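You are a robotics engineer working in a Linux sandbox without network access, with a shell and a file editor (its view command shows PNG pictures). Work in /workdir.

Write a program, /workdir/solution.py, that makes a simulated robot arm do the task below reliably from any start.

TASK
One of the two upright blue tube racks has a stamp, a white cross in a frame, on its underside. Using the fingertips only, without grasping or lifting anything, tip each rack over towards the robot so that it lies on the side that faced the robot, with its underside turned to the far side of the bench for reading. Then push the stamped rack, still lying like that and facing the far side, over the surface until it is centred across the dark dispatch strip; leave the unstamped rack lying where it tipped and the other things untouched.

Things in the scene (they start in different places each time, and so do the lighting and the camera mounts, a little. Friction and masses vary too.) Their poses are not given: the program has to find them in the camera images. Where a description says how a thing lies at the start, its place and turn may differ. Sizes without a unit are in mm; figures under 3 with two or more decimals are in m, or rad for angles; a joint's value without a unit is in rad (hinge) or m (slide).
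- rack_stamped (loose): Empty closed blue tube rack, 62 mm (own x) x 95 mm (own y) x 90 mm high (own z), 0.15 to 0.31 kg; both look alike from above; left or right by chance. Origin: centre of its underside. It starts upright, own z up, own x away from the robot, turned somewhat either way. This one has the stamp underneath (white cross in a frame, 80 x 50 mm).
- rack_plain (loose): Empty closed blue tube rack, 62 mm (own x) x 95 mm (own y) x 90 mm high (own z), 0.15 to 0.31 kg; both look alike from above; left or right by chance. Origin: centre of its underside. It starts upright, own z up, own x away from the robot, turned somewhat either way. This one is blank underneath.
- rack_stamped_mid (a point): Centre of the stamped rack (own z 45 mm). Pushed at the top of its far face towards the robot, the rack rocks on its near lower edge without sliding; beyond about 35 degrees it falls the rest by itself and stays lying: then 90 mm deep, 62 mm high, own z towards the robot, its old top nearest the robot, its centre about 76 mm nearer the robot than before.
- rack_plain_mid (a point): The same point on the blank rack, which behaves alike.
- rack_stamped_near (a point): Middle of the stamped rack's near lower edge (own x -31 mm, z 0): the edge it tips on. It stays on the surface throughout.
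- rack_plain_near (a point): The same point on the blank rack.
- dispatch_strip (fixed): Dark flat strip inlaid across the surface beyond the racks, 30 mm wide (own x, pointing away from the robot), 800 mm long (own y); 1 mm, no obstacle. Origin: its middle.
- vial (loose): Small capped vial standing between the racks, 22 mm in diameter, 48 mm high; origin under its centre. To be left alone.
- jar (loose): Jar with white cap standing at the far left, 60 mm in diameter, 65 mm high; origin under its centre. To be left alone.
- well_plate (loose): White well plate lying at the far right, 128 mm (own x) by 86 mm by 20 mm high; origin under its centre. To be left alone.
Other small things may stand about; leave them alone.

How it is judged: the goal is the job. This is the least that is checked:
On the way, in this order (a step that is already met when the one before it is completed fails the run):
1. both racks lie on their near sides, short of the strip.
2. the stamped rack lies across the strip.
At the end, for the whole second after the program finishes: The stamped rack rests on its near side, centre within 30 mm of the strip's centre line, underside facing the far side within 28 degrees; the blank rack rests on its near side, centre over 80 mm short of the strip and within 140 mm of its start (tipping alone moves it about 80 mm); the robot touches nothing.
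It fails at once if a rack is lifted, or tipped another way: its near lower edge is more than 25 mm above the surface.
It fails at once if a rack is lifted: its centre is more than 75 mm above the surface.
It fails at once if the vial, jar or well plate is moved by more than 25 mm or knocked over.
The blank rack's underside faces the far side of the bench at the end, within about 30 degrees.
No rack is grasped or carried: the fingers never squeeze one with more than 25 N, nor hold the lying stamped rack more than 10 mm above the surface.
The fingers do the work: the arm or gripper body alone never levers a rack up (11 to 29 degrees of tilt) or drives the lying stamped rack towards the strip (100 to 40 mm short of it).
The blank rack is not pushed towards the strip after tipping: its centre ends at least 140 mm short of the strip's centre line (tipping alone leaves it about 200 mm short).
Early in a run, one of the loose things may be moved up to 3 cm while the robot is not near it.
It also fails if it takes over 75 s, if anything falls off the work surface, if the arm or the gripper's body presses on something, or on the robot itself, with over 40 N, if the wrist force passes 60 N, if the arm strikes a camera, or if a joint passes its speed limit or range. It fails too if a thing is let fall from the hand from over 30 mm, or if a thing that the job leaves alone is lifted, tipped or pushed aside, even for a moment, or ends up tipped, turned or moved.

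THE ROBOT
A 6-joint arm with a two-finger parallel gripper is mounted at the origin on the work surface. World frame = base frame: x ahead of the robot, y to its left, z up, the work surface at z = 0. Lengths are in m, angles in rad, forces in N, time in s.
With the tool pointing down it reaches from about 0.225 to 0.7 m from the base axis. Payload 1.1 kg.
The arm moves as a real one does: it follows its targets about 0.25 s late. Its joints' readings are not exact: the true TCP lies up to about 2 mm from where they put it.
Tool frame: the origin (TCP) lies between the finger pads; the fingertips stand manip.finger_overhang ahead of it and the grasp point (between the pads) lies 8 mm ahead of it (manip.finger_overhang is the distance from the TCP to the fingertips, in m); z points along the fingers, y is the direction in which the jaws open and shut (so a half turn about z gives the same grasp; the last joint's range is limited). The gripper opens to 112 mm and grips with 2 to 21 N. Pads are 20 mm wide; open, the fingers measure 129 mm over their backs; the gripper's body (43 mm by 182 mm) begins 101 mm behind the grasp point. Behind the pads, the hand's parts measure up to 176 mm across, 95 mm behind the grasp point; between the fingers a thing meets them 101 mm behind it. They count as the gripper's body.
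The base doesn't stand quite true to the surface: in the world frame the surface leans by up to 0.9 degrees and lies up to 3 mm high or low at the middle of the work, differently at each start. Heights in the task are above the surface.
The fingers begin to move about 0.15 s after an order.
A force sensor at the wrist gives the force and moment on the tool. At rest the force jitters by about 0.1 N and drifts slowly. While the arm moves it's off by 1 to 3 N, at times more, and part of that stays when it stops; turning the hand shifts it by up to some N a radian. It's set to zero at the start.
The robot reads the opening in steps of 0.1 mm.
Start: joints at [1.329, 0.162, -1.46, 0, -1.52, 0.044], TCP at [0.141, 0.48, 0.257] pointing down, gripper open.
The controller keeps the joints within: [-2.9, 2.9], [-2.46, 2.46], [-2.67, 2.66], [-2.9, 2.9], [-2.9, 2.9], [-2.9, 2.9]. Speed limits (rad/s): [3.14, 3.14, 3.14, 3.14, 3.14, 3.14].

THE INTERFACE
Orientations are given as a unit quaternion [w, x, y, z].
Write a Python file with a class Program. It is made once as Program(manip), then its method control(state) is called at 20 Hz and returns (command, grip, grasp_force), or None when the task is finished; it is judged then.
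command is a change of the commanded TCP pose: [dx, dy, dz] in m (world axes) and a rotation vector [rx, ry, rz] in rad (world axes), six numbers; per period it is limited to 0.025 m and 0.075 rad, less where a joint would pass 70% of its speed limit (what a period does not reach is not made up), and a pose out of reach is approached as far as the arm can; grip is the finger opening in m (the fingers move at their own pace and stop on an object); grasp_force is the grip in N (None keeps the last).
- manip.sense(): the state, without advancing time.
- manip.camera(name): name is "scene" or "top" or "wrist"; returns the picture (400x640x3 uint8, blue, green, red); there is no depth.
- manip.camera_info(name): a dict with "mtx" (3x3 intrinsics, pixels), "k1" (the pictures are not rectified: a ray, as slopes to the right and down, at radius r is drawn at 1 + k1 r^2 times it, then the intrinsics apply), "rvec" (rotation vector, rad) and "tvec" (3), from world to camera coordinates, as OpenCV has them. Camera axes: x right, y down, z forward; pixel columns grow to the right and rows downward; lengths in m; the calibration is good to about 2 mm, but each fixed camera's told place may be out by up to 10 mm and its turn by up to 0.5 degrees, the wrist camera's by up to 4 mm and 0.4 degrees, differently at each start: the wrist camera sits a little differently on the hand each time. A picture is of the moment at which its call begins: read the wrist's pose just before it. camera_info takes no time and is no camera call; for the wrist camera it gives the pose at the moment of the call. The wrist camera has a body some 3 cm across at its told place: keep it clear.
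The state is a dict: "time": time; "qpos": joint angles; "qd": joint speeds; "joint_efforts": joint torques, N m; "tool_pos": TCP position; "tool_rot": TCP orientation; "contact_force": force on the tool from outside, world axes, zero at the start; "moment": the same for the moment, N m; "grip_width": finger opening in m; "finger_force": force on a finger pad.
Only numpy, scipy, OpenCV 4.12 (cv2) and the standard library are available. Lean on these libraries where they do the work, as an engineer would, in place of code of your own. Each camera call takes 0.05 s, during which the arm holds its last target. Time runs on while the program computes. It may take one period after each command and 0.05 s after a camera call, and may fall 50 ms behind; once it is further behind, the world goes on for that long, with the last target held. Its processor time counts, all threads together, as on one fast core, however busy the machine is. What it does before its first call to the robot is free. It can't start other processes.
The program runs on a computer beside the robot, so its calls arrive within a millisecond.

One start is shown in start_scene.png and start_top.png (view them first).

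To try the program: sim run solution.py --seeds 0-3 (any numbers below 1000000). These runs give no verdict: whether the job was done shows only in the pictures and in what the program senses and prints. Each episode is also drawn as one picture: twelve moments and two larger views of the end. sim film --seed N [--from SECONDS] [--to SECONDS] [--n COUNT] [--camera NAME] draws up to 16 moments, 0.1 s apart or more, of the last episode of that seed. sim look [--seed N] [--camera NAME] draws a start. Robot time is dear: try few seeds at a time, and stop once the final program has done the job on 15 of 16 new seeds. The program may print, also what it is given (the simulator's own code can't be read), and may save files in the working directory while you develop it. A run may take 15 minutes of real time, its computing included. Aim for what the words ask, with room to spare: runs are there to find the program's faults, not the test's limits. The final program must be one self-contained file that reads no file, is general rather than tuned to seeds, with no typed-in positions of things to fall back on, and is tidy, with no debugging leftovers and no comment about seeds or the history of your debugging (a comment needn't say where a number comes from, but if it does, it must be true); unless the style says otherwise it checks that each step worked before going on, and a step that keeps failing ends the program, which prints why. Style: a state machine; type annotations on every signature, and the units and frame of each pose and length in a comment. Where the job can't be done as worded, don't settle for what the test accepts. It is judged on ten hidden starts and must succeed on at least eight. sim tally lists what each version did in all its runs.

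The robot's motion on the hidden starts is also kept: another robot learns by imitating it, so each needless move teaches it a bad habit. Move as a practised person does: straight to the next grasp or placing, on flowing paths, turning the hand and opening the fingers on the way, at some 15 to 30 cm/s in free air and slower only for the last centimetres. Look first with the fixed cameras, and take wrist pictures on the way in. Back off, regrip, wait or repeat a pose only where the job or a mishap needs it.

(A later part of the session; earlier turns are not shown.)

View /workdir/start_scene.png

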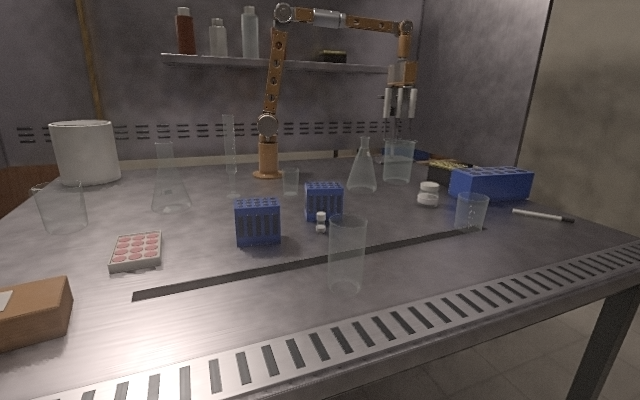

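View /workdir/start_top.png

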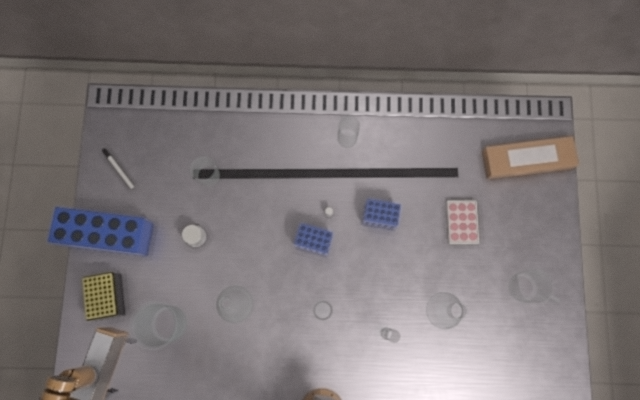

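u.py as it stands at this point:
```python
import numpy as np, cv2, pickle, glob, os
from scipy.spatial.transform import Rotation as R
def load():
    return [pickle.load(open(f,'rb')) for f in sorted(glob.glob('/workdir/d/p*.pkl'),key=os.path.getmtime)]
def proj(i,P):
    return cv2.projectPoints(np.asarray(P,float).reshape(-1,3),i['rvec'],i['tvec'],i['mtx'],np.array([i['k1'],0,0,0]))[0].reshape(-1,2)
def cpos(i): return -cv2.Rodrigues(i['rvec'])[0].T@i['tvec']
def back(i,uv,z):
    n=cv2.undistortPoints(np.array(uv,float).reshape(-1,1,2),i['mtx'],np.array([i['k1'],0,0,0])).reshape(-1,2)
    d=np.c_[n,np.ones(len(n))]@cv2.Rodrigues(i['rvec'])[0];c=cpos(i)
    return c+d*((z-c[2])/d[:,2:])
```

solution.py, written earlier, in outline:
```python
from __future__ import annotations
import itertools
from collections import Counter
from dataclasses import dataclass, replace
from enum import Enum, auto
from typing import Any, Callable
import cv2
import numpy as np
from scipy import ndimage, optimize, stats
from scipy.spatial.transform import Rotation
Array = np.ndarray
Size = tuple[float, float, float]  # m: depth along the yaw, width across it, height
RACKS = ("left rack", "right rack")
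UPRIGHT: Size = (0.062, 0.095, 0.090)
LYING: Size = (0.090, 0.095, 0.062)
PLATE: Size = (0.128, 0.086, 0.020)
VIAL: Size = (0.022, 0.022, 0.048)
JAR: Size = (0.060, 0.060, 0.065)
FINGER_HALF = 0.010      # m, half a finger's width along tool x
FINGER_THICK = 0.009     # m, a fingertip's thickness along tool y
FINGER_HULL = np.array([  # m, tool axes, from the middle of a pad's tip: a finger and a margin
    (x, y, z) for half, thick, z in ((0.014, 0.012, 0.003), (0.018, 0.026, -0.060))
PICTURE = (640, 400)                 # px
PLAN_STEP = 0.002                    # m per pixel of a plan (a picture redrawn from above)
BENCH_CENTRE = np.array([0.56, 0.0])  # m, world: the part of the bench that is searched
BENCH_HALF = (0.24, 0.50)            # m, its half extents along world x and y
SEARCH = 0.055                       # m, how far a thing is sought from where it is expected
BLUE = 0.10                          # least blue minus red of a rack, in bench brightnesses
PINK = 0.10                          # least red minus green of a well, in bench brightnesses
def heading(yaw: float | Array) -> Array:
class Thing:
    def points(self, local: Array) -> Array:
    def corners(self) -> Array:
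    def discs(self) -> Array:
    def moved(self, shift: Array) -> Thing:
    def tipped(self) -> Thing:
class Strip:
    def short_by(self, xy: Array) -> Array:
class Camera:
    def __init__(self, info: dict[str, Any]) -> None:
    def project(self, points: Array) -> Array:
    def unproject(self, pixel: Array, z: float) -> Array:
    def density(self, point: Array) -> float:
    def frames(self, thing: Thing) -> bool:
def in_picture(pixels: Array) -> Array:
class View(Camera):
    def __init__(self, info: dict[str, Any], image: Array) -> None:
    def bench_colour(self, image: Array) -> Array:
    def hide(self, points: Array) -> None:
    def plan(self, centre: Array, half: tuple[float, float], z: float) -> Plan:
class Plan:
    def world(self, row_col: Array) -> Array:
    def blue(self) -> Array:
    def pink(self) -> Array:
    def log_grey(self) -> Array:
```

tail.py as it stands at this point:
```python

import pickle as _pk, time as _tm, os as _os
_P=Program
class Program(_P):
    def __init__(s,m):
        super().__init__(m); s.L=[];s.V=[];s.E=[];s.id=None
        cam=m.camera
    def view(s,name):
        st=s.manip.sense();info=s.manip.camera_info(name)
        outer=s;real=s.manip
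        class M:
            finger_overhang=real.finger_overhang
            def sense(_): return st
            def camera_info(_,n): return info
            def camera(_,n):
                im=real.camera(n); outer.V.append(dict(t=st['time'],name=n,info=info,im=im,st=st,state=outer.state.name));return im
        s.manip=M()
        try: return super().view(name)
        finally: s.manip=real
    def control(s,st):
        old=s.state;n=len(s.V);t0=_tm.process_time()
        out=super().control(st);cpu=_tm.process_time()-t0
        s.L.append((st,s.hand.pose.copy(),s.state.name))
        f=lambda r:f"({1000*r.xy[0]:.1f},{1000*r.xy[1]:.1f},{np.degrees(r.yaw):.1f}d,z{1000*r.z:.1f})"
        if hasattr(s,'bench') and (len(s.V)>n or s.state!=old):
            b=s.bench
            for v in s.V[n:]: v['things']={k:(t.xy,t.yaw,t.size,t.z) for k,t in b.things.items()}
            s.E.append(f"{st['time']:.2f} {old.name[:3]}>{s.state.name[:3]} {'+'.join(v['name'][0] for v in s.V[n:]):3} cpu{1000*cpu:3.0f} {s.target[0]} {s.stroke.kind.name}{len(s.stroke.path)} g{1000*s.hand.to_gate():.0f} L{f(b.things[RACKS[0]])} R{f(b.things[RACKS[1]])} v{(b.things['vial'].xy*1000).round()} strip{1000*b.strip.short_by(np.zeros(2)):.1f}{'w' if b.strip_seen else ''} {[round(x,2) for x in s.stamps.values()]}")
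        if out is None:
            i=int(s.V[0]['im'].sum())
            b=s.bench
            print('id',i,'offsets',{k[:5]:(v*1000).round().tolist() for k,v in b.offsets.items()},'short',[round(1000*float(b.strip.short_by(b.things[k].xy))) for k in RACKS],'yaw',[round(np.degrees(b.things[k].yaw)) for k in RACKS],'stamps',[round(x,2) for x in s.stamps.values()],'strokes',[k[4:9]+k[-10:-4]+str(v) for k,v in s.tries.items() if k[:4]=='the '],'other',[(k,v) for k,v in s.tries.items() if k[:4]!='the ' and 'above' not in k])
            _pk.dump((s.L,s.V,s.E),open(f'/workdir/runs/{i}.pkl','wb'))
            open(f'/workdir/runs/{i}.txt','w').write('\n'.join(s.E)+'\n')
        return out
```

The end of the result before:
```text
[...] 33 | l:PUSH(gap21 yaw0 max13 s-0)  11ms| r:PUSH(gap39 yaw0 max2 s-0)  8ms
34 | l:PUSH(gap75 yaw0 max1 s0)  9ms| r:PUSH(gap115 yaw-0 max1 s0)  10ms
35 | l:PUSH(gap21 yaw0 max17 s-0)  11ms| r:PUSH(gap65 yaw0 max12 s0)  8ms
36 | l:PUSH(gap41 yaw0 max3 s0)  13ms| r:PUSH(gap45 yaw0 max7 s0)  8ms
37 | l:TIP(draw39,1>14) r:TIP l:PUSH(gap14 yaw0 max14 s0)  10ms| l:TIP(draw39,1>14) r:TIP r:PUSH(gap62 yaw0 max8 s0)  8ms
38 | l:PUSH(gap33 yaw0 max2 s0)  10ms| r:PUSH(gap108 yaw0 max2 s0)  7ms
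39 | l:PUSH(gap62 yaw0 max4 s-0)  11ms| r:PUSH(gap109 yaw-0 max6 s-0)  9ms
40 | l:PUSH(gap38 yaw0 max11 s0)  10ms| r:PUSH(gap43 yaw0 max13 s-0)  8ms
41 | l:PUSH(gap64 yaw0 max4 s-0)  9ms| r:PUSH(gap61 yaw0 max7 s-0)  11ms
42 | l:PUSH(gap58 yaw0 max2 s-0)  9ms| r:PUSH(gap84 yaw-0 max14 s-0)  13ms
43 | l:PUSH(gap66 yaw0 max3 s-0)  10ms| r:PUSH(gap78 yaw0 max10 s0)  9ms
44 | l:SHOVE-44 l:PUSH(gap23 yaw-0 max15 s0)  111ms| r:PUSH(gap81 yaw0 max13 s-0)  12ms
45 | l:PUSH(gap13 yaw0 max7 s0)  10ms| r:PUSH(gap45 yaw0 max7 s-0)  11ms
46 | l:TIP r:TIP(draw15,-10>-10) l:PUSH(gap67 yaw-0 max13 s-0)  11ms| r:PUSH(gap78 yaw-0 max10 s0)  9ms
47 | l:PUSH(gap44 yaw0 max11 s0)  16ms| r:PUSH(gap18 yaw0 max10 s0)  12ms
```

```bash
cd /workdir; cat solution.py tail.py > dev.py; sim run dev.py --seeds 0; cat runs/*.txt
```

```text
seed 0: ran (11.65 s)
  peaks (forces smoothed over 0.04 s; joint_speed as a share of its limit): {'wrist_N': 3.49, 'joint_speed': 0.21}
  printed:
    Stopped in CHECK: seeing the stamp on exactly one rack failed 4 times.
    id 102256624 offsets {'left ': [-12.0, -1.0], 'jar': [-11.0, 3.0], 'vial': [-5.0, -1.0], 'right': [-10.0, -1.0], 'well ': [-7.0, 3.0]} short [187, 163] yaw [-16, 0] stamps [0.0, 0.0] strokes ['tip o left 1', 'tip oright 1'] other [('seeing the stamp on exactly one rack', 5)]
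seed 0 drawn, picture: /workdir/pics/film_10_0.png
1 run
0.00 SUR>APP t   cpu331 l TIP17 g715 L(554.4,42.2,-15.6d,z0.0) R(593.8,-165.3,-0.2d,z0.0) v[536. -44.] strip678.4 []
2.00 APP>APP w   cpu 83 l TIP17 g256 L(542.0,38.8,-16.0d,z0.1) R(581.1,-168.5,-0.2d,z0.1) v[523. -47.] strip665.6 []
2.35 APP>APP w   cpu100 l TIP17 g183 L(542.7,39.4,-16.0d,z-0.7) R(583.8,-168.1,-0.2d,z-0.7) v[527. -47.] strip668.3 []
2.70 APP>APP w   cpu 95 l TIP17 g120 L(542.6,39.9,-16.2d,z-1.2) R(582.8,-167.6,-0.2d,z-1.2) v[527. -48.] strip667.4 []
3.10 APP>APP w   cpu 82 l TIP17 g33 L(542.4,40.8,-16.1d,z-0.3) R(582.8,-166.7,-0.2d,z-0.3) v[529. -46.] strip669.7w []
3.40 APP>STR     cpu  1 l TIP17 g-9 L(542.4,40.8,-16.1d,z-0.3) R(582.8,-166.7,-0.2d,z-0.3) v[529. -46.] strip669.7w []
4.75 STR>CHE     cpu  6 r TIP17 g311 L(469.4,61.8,-16.1d,z-0.3) R(582.8,-166.7,-0.2d,z-0.3) v[529. -46.] strip669.7w []
5.35 CHE>APP w+s cpu 99 r TIP17 g224 L(480.1,74.6,-16.4d,z1.8) R(582.8,-165.3,-0.2d,z1.8) v[528. -44.] strip669.7w [0.0]
5.85 APP>APP w   cpu 59 r TIP17 g101 L(480.1,74.6,-16.4d,z1.8) R(583.3,-141.8,-0.4d,z-1.3) v[528. -46.] strip669.7w [0.0]
6.20 APP>APP w   cpu 71 r TIP17 g54 L(480.1,74.6,-16.4d,z1.8) R(583.7,-166.8,0.6d,z-1.5) v[528. -46.] strip668.7w [0.0]
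6.70 APP>STR     cpu  1 r TIP17 g-8 L(480.1,74.6,-16.4d,z1.8) R(583.7,-166.8,0.6d,z-1.5) v[528. -46.] strip668.7w [0.0]
8.05 STR>CHE     cpu 11 r PUSH20 g129 L(480.1,74.6,-16.4d,z1.8) R(507.7,-167.5,0.6d,z-1.5) v[528. -46.] strip668.7w [0.0]
8.65 CHE>CHE w+s cpu 98 r PUSH20 g28 L(480.1,74.6,-16.4d,z1.8) R(508.7,-168.0,0.9d,z-1.0) v[530. -45.] strip668.7w [0.0, 0.0]
9.05 CHE>CHE w+s cpu 75 r PUSH20 g0 L(480.1,74.6,-16.4d,z1.8) R(509.9,-168.3,0.4d,z0.3) v[532. -47.] strip668.7w [0.0, 0.0]
9.45 CHE>CHE w+s cpu 84 r PUSH20 g0 L(480.1,74.6,-16.4d,z1.8) R(509.7,-168.6,0.5d,z0.6) v[531. -47.] strip668.7w [0.0, 0.0]
9.85 CHE>CHE w+s cpu 71 r PUSH20 g0 L(480.1,74.6,-16.4d,z1.8) R(509.7,-168.7,0.5d,z0.6) v[531. -47.] strip668.7w [0.0, 0.0]
10.25 CHE>CHE w+s cpu 72 r PUSH20 g0 L(480.1,74.6,-16.4d,z1.8) R(509.7,-168.7,0.5d,z0.6) v[531. -45.] strip668.7w [0.0, 0.0]
```

```bash
cd /workdir; cat > show.py <<'E'
import sys,pickle
from solution import *
def draw(im,v,t,c=(0,255,0)):
    P=v.project(t.corners())
    if np.abs(P).max()>3000:return
    for i,j in itertools.combinations(range(8),2):
        if bin(i^j).count('1')==1: cv2.line(im,tuple(np.int32(P[i]*16)),tuple(np.int32(P[j]*16)),c,1,cv2.LINE_AA,4)
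def show(i,sel=None):
    L,V,E=pickle.load(open(f'runs/{i}.pkl','rb'));out=[]
    for v in (V[1:13] if sel is None else [V[k] for k in sel]):
        im=v['im'].copy();c=Camera(v['info'])
        if v['name']=='scene': im=cv2.resize(im[150:283,200:413],(640,400),interpolation=cv2.INTER_CUBIC)
        else:
            for k,t in v['things'].items(): draw(im,c,Thing(*t))
            st=v['st'];tool=Rotation.from_quat(st["tool_rot"], scalar_first=True);f=FINGER_HULL+[0,st['grip_width']/2,.019]
            for s in(1,-1): cv2.polylines(im,[cv2.convexHull(np.int32(c.project(st['tool_pos']+tool.apply(f*[1,s,1]))))],True,(0,0,255))
        cv2.putText(im,f"{v['t']:.2f}",(5,20),0,.6,(0,255,255),2);out.append(im)
    while len(out)%3: out.append(0*out[0])
    cv2.imwrite('m.png',np.vstack([np.hstack(out[i:i+3]) for i in range(0,len(out),3)]))
if __name__=='__main__': show(sys.argv[1],eval(sys.argv[2]) if len(sys.argv)>2 else None)
E
python3 show.py 102256624; python3 -c "
import pickle,numpy as np
np.set_printoptions(precision=1,suppress=True,linewidth=200)
L,V,E=pickle.load(open('runs/102256624.pkl','rb'))
for st,p,s in L[::2]:
  if st['time']>3: print(round(st['time'],2),s[:3],p[:3]*1000,(st['tool_pos']-[0,0,.019])*1000,st['contact_force'])
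"
```

View /workdir/m.png

View /workdir/pics/film_10_0.png

```text
3.1 APP [588.9  31.3 139.9] [559.4  64.1 190.7] [ 6.  -5.6  0.7]
3.25 APP [592.6  27.  121.2] [574.9  46.3 167. ] [ 5.3 -7.5  0.3]
3.35 APP [593.3  26.1 104.7] [582.8  35.8 153.4] [ 4.9 -9.5  0.3]
3.45 STR [593.3  26.1  92.5] [590.1  30.9 139.1] [ 5.2 -7.4  1.1]
3.55 STR [593.3  26.1  83.7] [593.3  27.4 122.9] [ 5.7 -8.3 -0.8]
3.65 STR [591.6  26.6  77.5] [594.4  25.8 108.2] [ 4.7 -7.7 -0.5]
3.75 STR [587.2  27.9  75.7] [594.1  25.6  95.9] [ 5.3 -7.5 -0.4]
3.85 STR [582.2  29.3  76.2] [592.7  26.   86.7] [ 5.7 -7.6 -0. ]
3.95 STR [575.7  31.1  80.3] [590.8  26.8  80.7] [ 7.1 -7.4  0.8]
4.05 STR [567.6  33.5  85.6] [587.8  26.5  78.9] [ 7.7 -8.3  1.7]
4.15 STR [558.9  36.   89.9] [582.5  28.1  80.7] [ 7.8 -8.6  2.3]
4.25 STR [549.9  38.6  93.4] [575.2  30.4  83.7] [ 7.2 -8.8  2.8]
4.35 STR [540.6  41.3  95.8] [566.4  33.1  87.1] [ 6.5 -8.5  1.5]
4.45 STR [531.1  44.   97.3] [556.8  36.1  89.9] [ 6.1 -7.3  0.6]
4.55 STR [521.5  46.8  97.7] [546.9  39.1  92.1] [ 5.9 -6.8 -0.3]
4.65 STR [511.9  49.5  97.1] [537.7  42.5  94.1] [ 5.6 -7.5 -0.3]
4.75 CHE [507.   51.  100.7] [528.8  46.6  96. ] [ 4.9 -8.3  0.6]
4.85 CHE [501.5  52.5 108.7] [519.9  48.9  97. ] [ 5.3 -8.1 -0.4]
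4.95 CHE [499.8  53.  121.6] [512.   50.2  99.2] [ 5.4 -7.2 -0.3]
5.05 CHE [501.   51.  130.5] [506.2  51.3 104.7] [ 4.9 -7.7 -0.5]
5.15 CHE [505.4  43.9 136.3] [502.8  52.  113.1] [ 4.  -7.7 -0.6]
5.25 CHE [513.6  30.8 139.3] [499.9  51.3 120.6] [ 4.6 -8.2  0. ]
5.35 APP [527.7   8.  139.7] [502.6  47.7 128.6] [ 5.2 -6.7  0.6]
5.55 APP [540.9 -13.3 139.8] [515.7  29.6 139.2] [ 5.2 -7.1  1.4]
5.65 APP [554.2 -34.5 140.1] [520.5  19.  140.2] [ 4.1 -6.7  0.7]
5.75 APP [567.4 -55.7 140.4] [531.    2.8 140.9] [ 5.3 -7.5  0.6]
5.85 APP [584.4 -80.4 140.4] [542.9 -16.  141.4] [ 5.4 -7.2 -0.2]
6.0 APP [600.1 -99.8 140. ] [562.6 -45.9 141.8] [ 6.5 -6.   1. ]
6.1 APP [ 614.  -116.1  139.5] [573.2 -64.4 142.1] [ 5.6 -5.8  0.6]
6.2 APP [ 625.4 -133.7  138.5] [587.1 -81.9 142. ] [ 4.9 -6.4  0.6]
6.35 APP [ 631.4 -148.   135.9] [ 607.7 -107.7  141.1] [ 4.8 -6.2  0.7]
6.45 APP [ 635.  -158.3  129.2] [ 616.4 -123.1  140.3] [ 5.1 -5.6 -0.2]
6.55 APP [ 636.5 -164.5  118.4] [ 624.9 -137.3  138.6] [ 4.3 -6.7 -0.1]
6.65 APP [ 636.7 -166.3  104.3] [ 630.2 -149.9  134.4] [ 6.2 -6.1  0.1]
6.75 STR [ 636.7 -166.3   91.9] [ 633.2 -158.7  126.4] [ 5.4 -6.1  0.6]
6.85 STR [ 636.7 -166.3   82.9] [ 635.5 -163.5  116.3] [ 6.  -6.   0.9]
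6.95 STR [ 635.2 -166.3   76.6] [ 637.7 -165.6  105.6] [ 4.9 -5.6  0.7]
7.05 STR [ 630.6 -166.3   74.5] [ 637.5 -166.    94.3] [ 5.4 -6.2  0.4]
7.15 STR [ 625.4 -166.4   75. ] [ 636.4 -165.4   85.4] [ 5.6 -5.1  0.5]
7.25 STR [ 618.9 -166.4   78.8] [ 633.9 -163.7   78.4] [ 5.3 -5.4 -0.9]
7.35 STR [ 610.4 -166.5   84.1] [ 629.2 -163.5   74.6] [ 5.8 -5.6  0.1]
7.45 STR [ 601.5 -166.6   88.5] [ 625.1 -164.    77.1] [ 6.8 -3.9  0.6]
7.55 STR [ 592.1 -166.7   92. ] [ 618.3 -164.6   81.7] [ 7.3 -4.2  0.8]
7.65 STR [ 582.4 -166.8   94.5] [ 609.8 -165.6   86.1] [ 5.9 -4.9  0.8]
7.75 STR [ 572.5 -166.9   96. ] [ 600.5 -166.5   89.8] [ 5.5 -4.6  1.2]
7.85 STR [ 562.5 -167.    96.5] [ 590.6 -167.4   92.5] [ 6.1 -5.1  0.9]
7.95 STR [ 552.6 -167.1   96. ] [ 580.4 -168.    94.3] [ 5.1 -5.3  0.5]
8.05 CHE [ 546.8 -167.1   99.5] [ 570.2 -168.4   95.3] [ 5.1 -5.1 -0.6]
8.15 CHE [ 536.3 -167.2  104.3] [ 560.2 -168.4   95.8] [ 4.4 -6.  -0.2]
8.25 CHE [ 519.6 -167.4  107.2] [ 551.4 -168.2   97.7] [ 5.4 -6.1 -0.1]
8.35 CHE [ 497.1 -167.6  109.6] [ 544.6 -168.6  101.4] [ 5.6 -6.6  0.8]
8.45 CHE [ 476.9 -167.8  111.5] [ 531.4 -168.6  104.9] [ 4.7 -5.7  0.4]
8.55 CHE [ 462.1 -168.   111.2] [ 514.1 -168.8  108. ] [ 5.6 -6.1 -0.3]
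8.65 CHE [ 449.1 -168.1  105. ] [ 495.3 -168.9  110.6] [ 5.2 -7.5 -0.9]
8.85 CHE [ 442.9 -168.2   94.8] [ 465.4 -169.   111.2] [ 4.5 -5.3 -0.5]
8.95 CHE [ 440.9 -168.2   84.2] [ 457.  -169.   108.4] [ 3.9 -6.2  0. ]
9.05 CHE [ 440.7 -168.2   79.3] [ 449.9 -168.7  101.7] [ 4.4 -6.3  0.5]
9.25 CHE [ 440.7 -168.2   79.3] [ 442.5 -168.4   87.1] [ 5.1 -5.6  0.1]
9.35 CHE [ 440.7 -168.2   79.3] [ 441.6 -168.5   84. ] [ 5.5 -5.6 -0.1]
9.45 CHE [ 440.7 -168.2   79.3] [ 441.3 -168.5   82.5] [ 5.2 -5.5  0.1]
9.65 CHE [ 440.7 -168.2   79.3] [ 441.  -168.6   81.2] [ 5.3 -5.9  0.2]
9.75 CHE [ 440.7 -168.2   79.3] [ 440.9 -168.5   80.6] [ 5.1 -5.9  0.1]
9.85 CHE [ 440.7 -168.2   79.3] [ 440.8 -168.5   80.2] [ 5.4 -5.6  0.3]
10.05 CHE [ 440.7 -168.2   79.3] [ 440.7 -168.5   79.9] [ 5.2 -5.7  0. ]
10.15 CHE [ 440.7 -168.2   79.3] [ 440.6 -168.5   79.8] [ 5.2 -5.7  0. ]
10.25 CHE [ 440.7 -168.2   79.3] [ 440.6 -168.5   79.8] [ 5.  -5.7  0.4]
```

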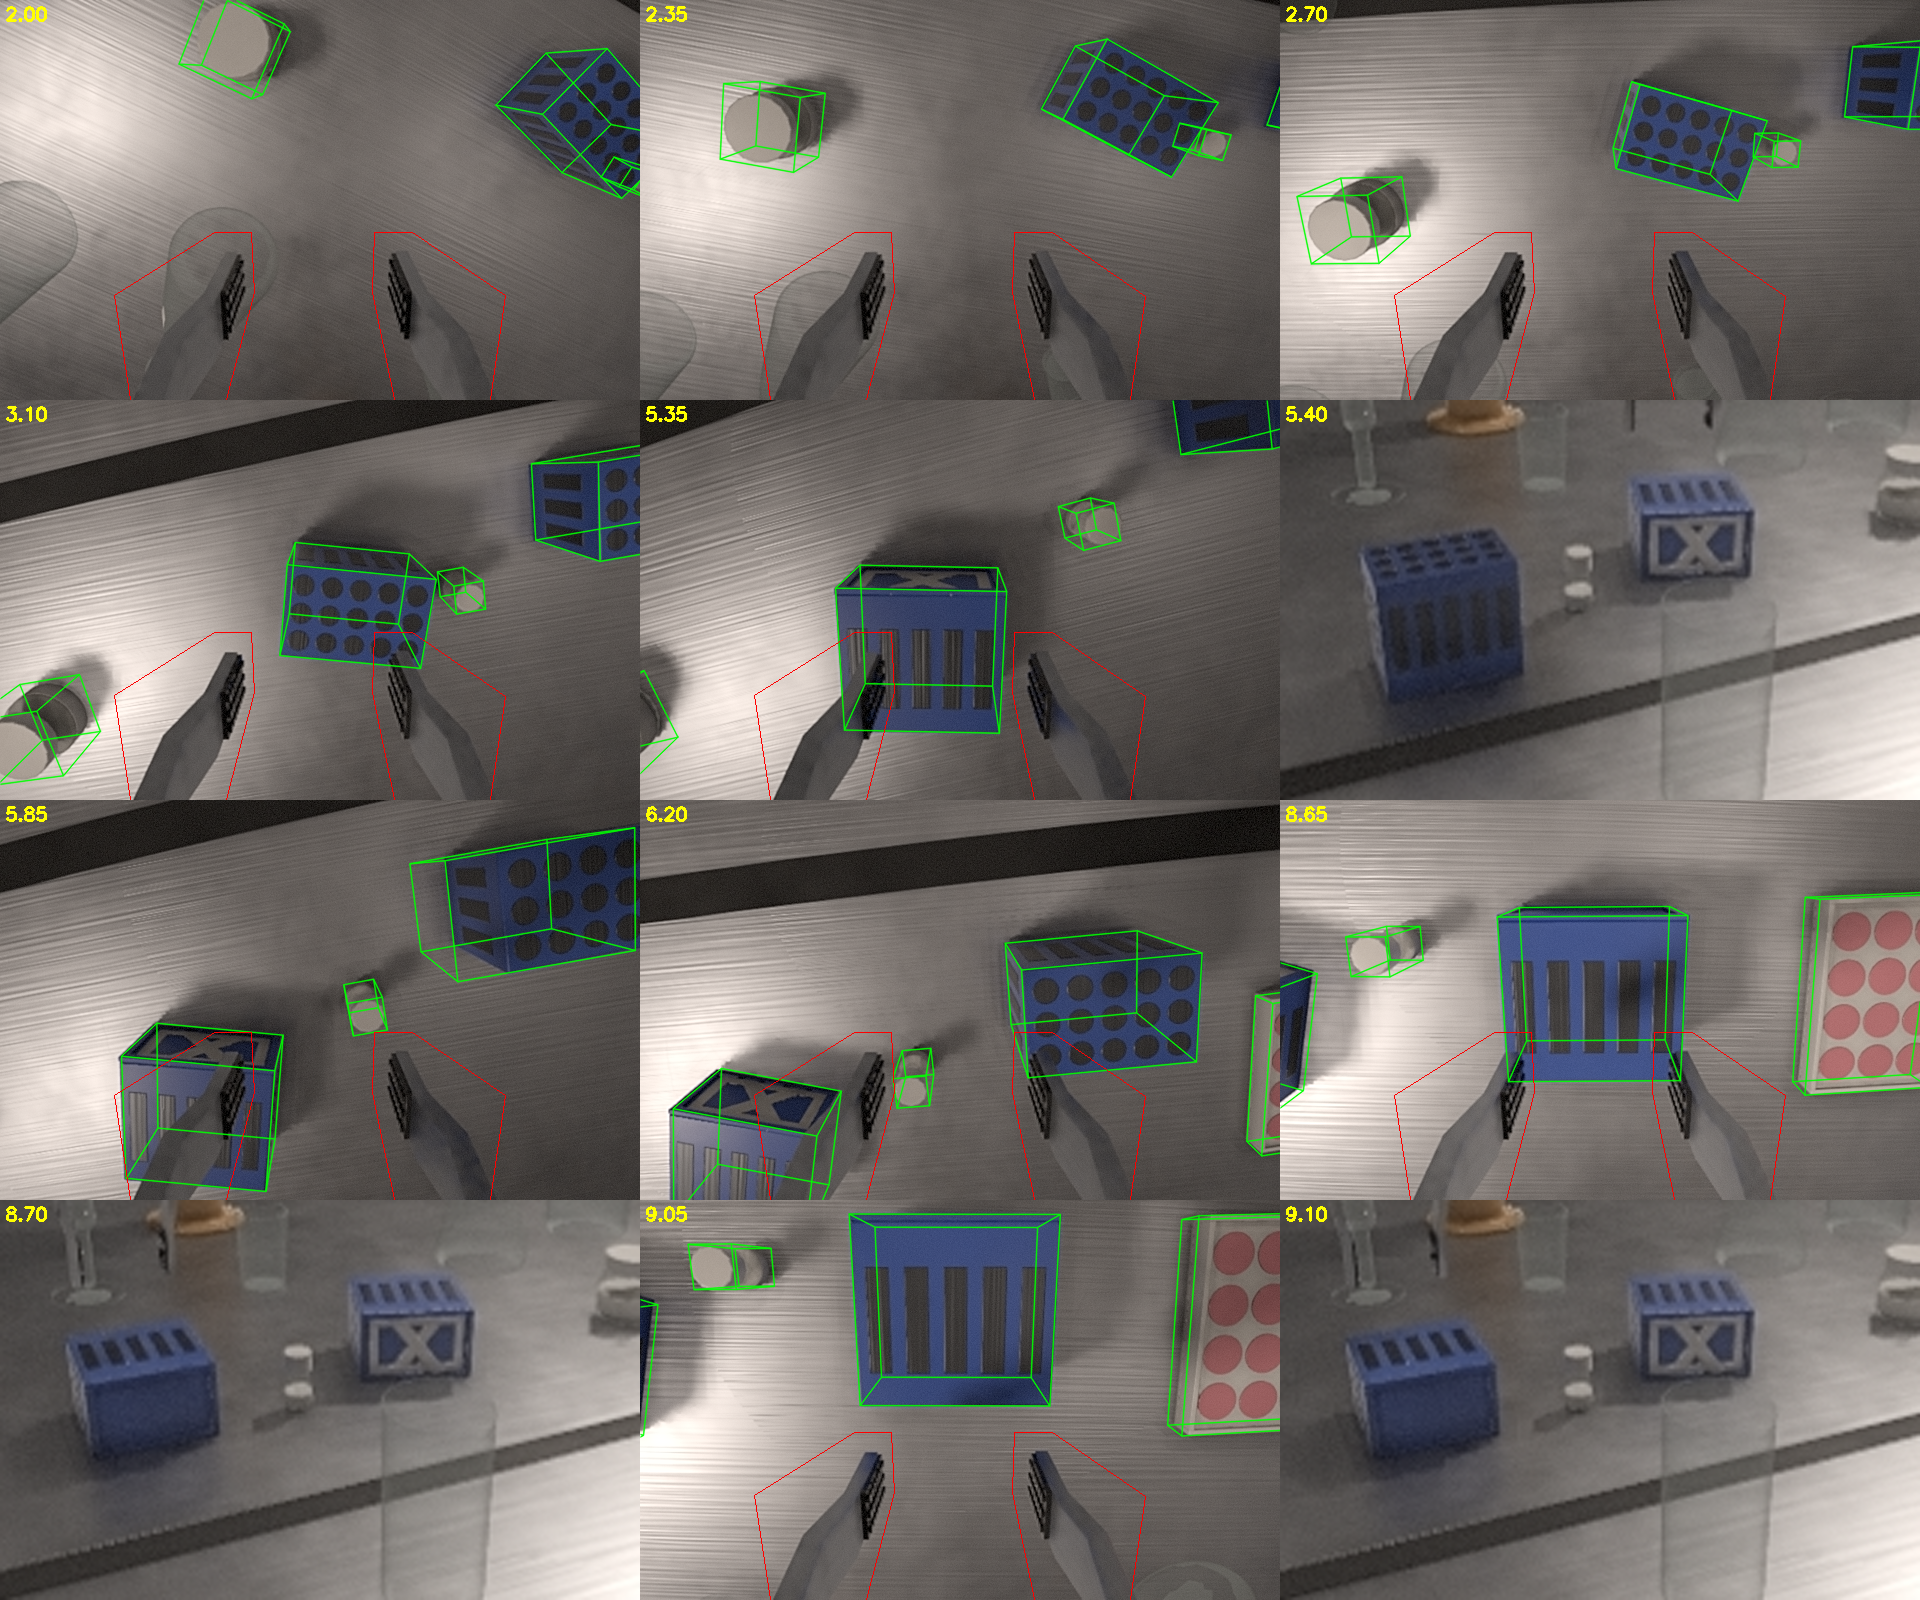

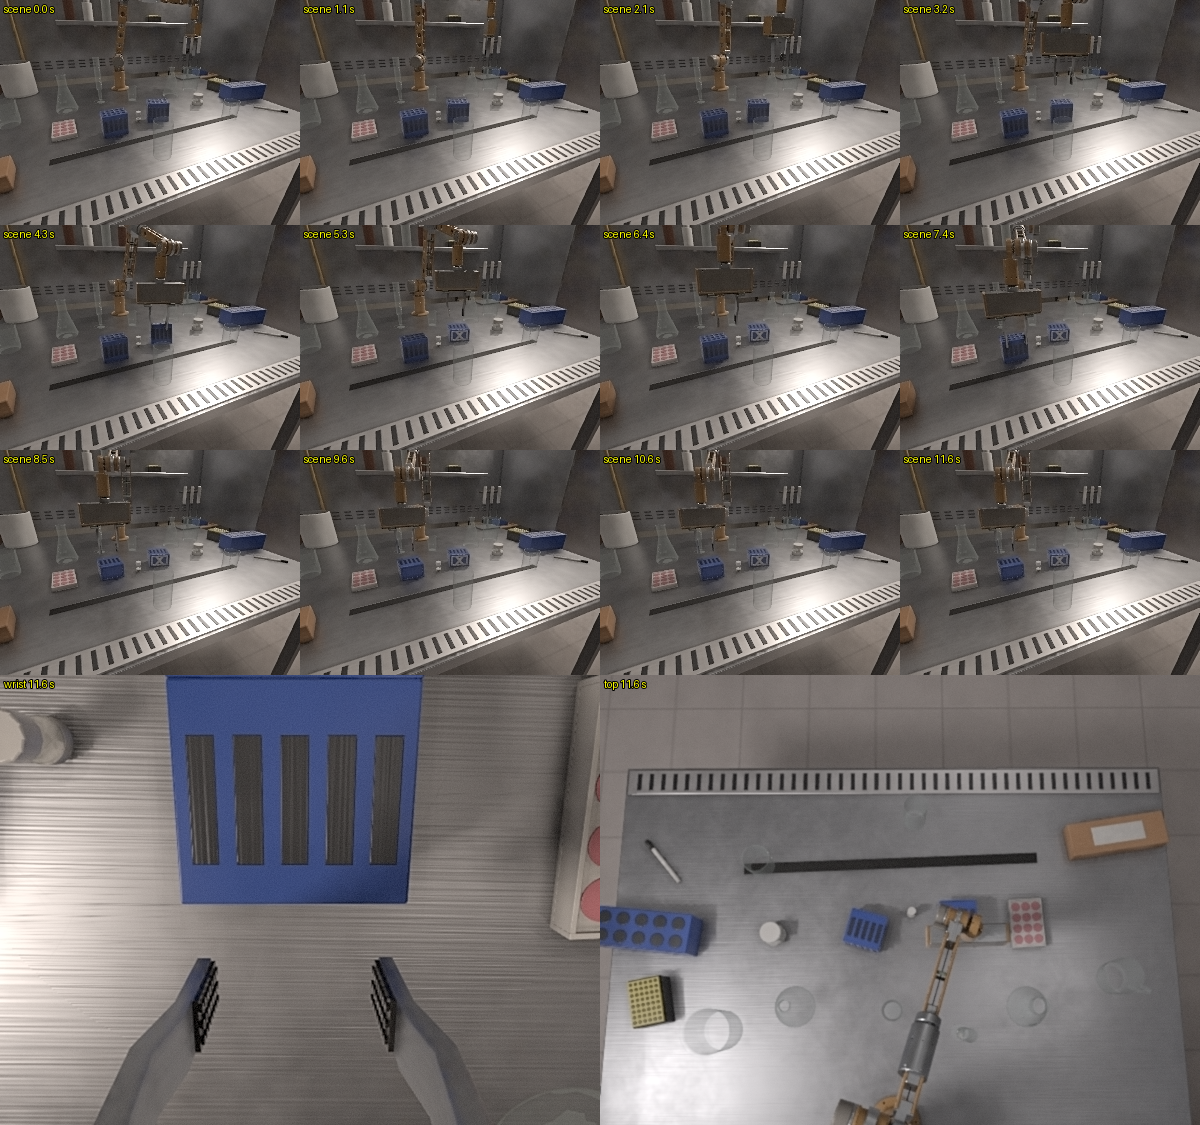

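```bash
cd /workdir; sim film --seed 0 --from 3.0 --to 5.4 --n 16 --camera wrist; python3 -c "
from u import *
D=load();o=[]
for d in D:
    im=d['wrist'].copy();st=d['st'];Rt=R.from_quat(st['tool_rot'],scalar_first=True)
    for p in proj(d['wrist_i'],st['tool_pos']+Rt.apply([(x,y*st['grip_width']/2,.019) for x in(-.01,.01) for y in (-1,1)])): cv2.circle(im,tuple(np.int32(p)),1,(0,255,0),-1)
    o.append(cv2.resize(np.hstack([im[220:350,130:210],im[220:350,430:510]]),None,fx=3,fy=3))
cv2.imwrite('m.png',np.vstack([np.hstack(o[:4]),np.hstack(o[4:])]))
"; ls -t pics | head -1
```

View /workdir/m.png

```text
picture: /workdir/pics/part_0_0.png
part_0_0.png
```

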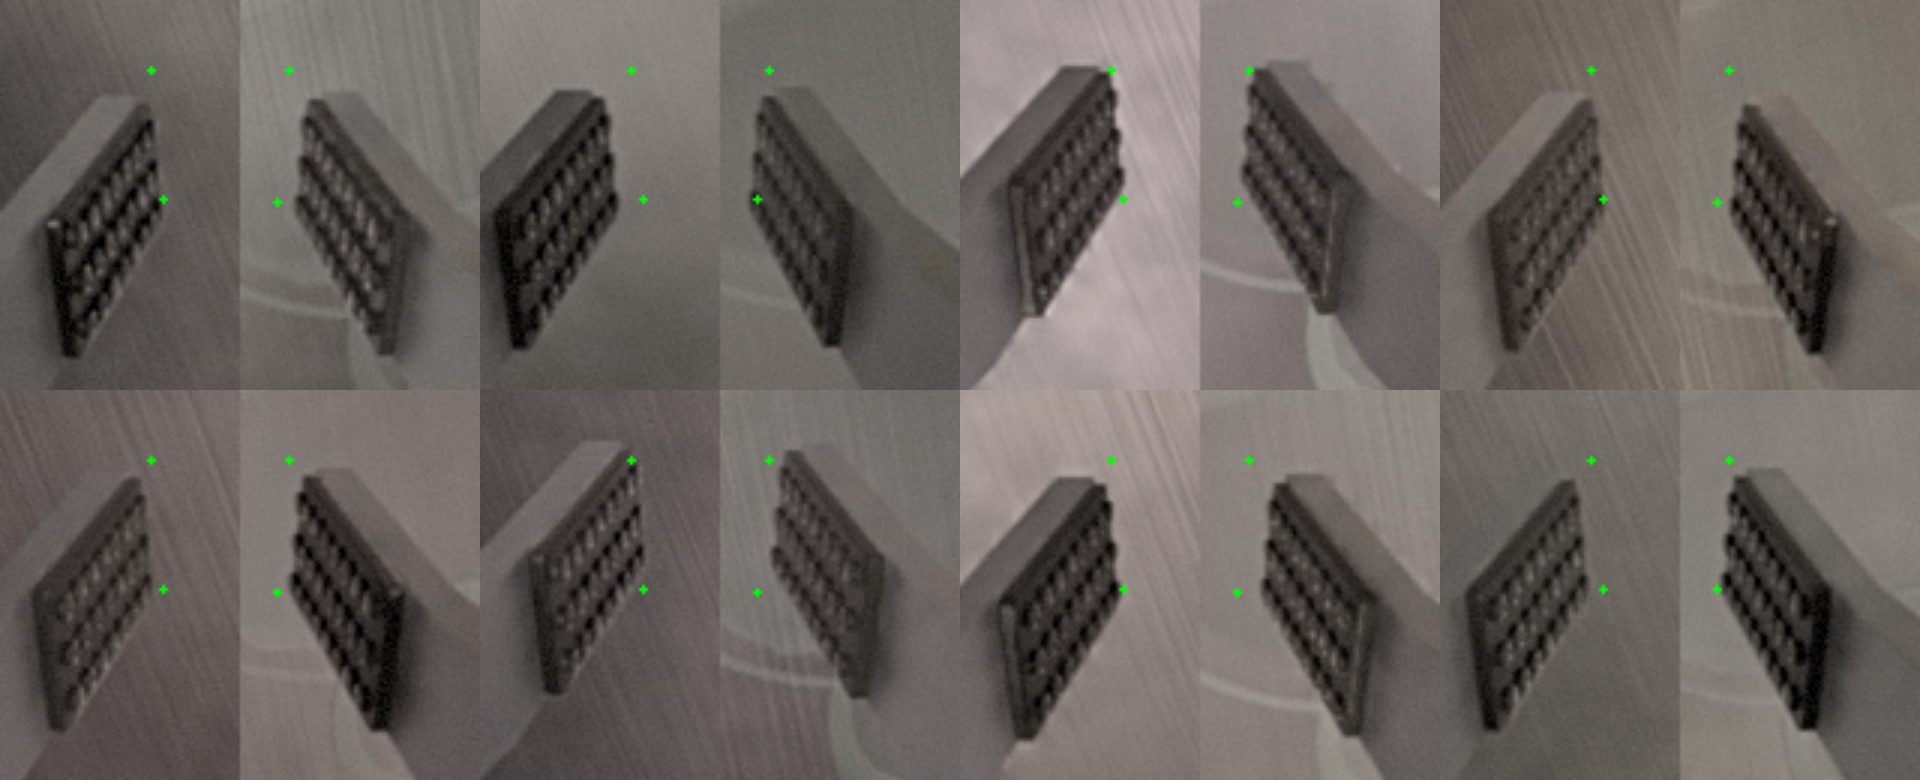

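View /workdir/pics/part_0_0.png

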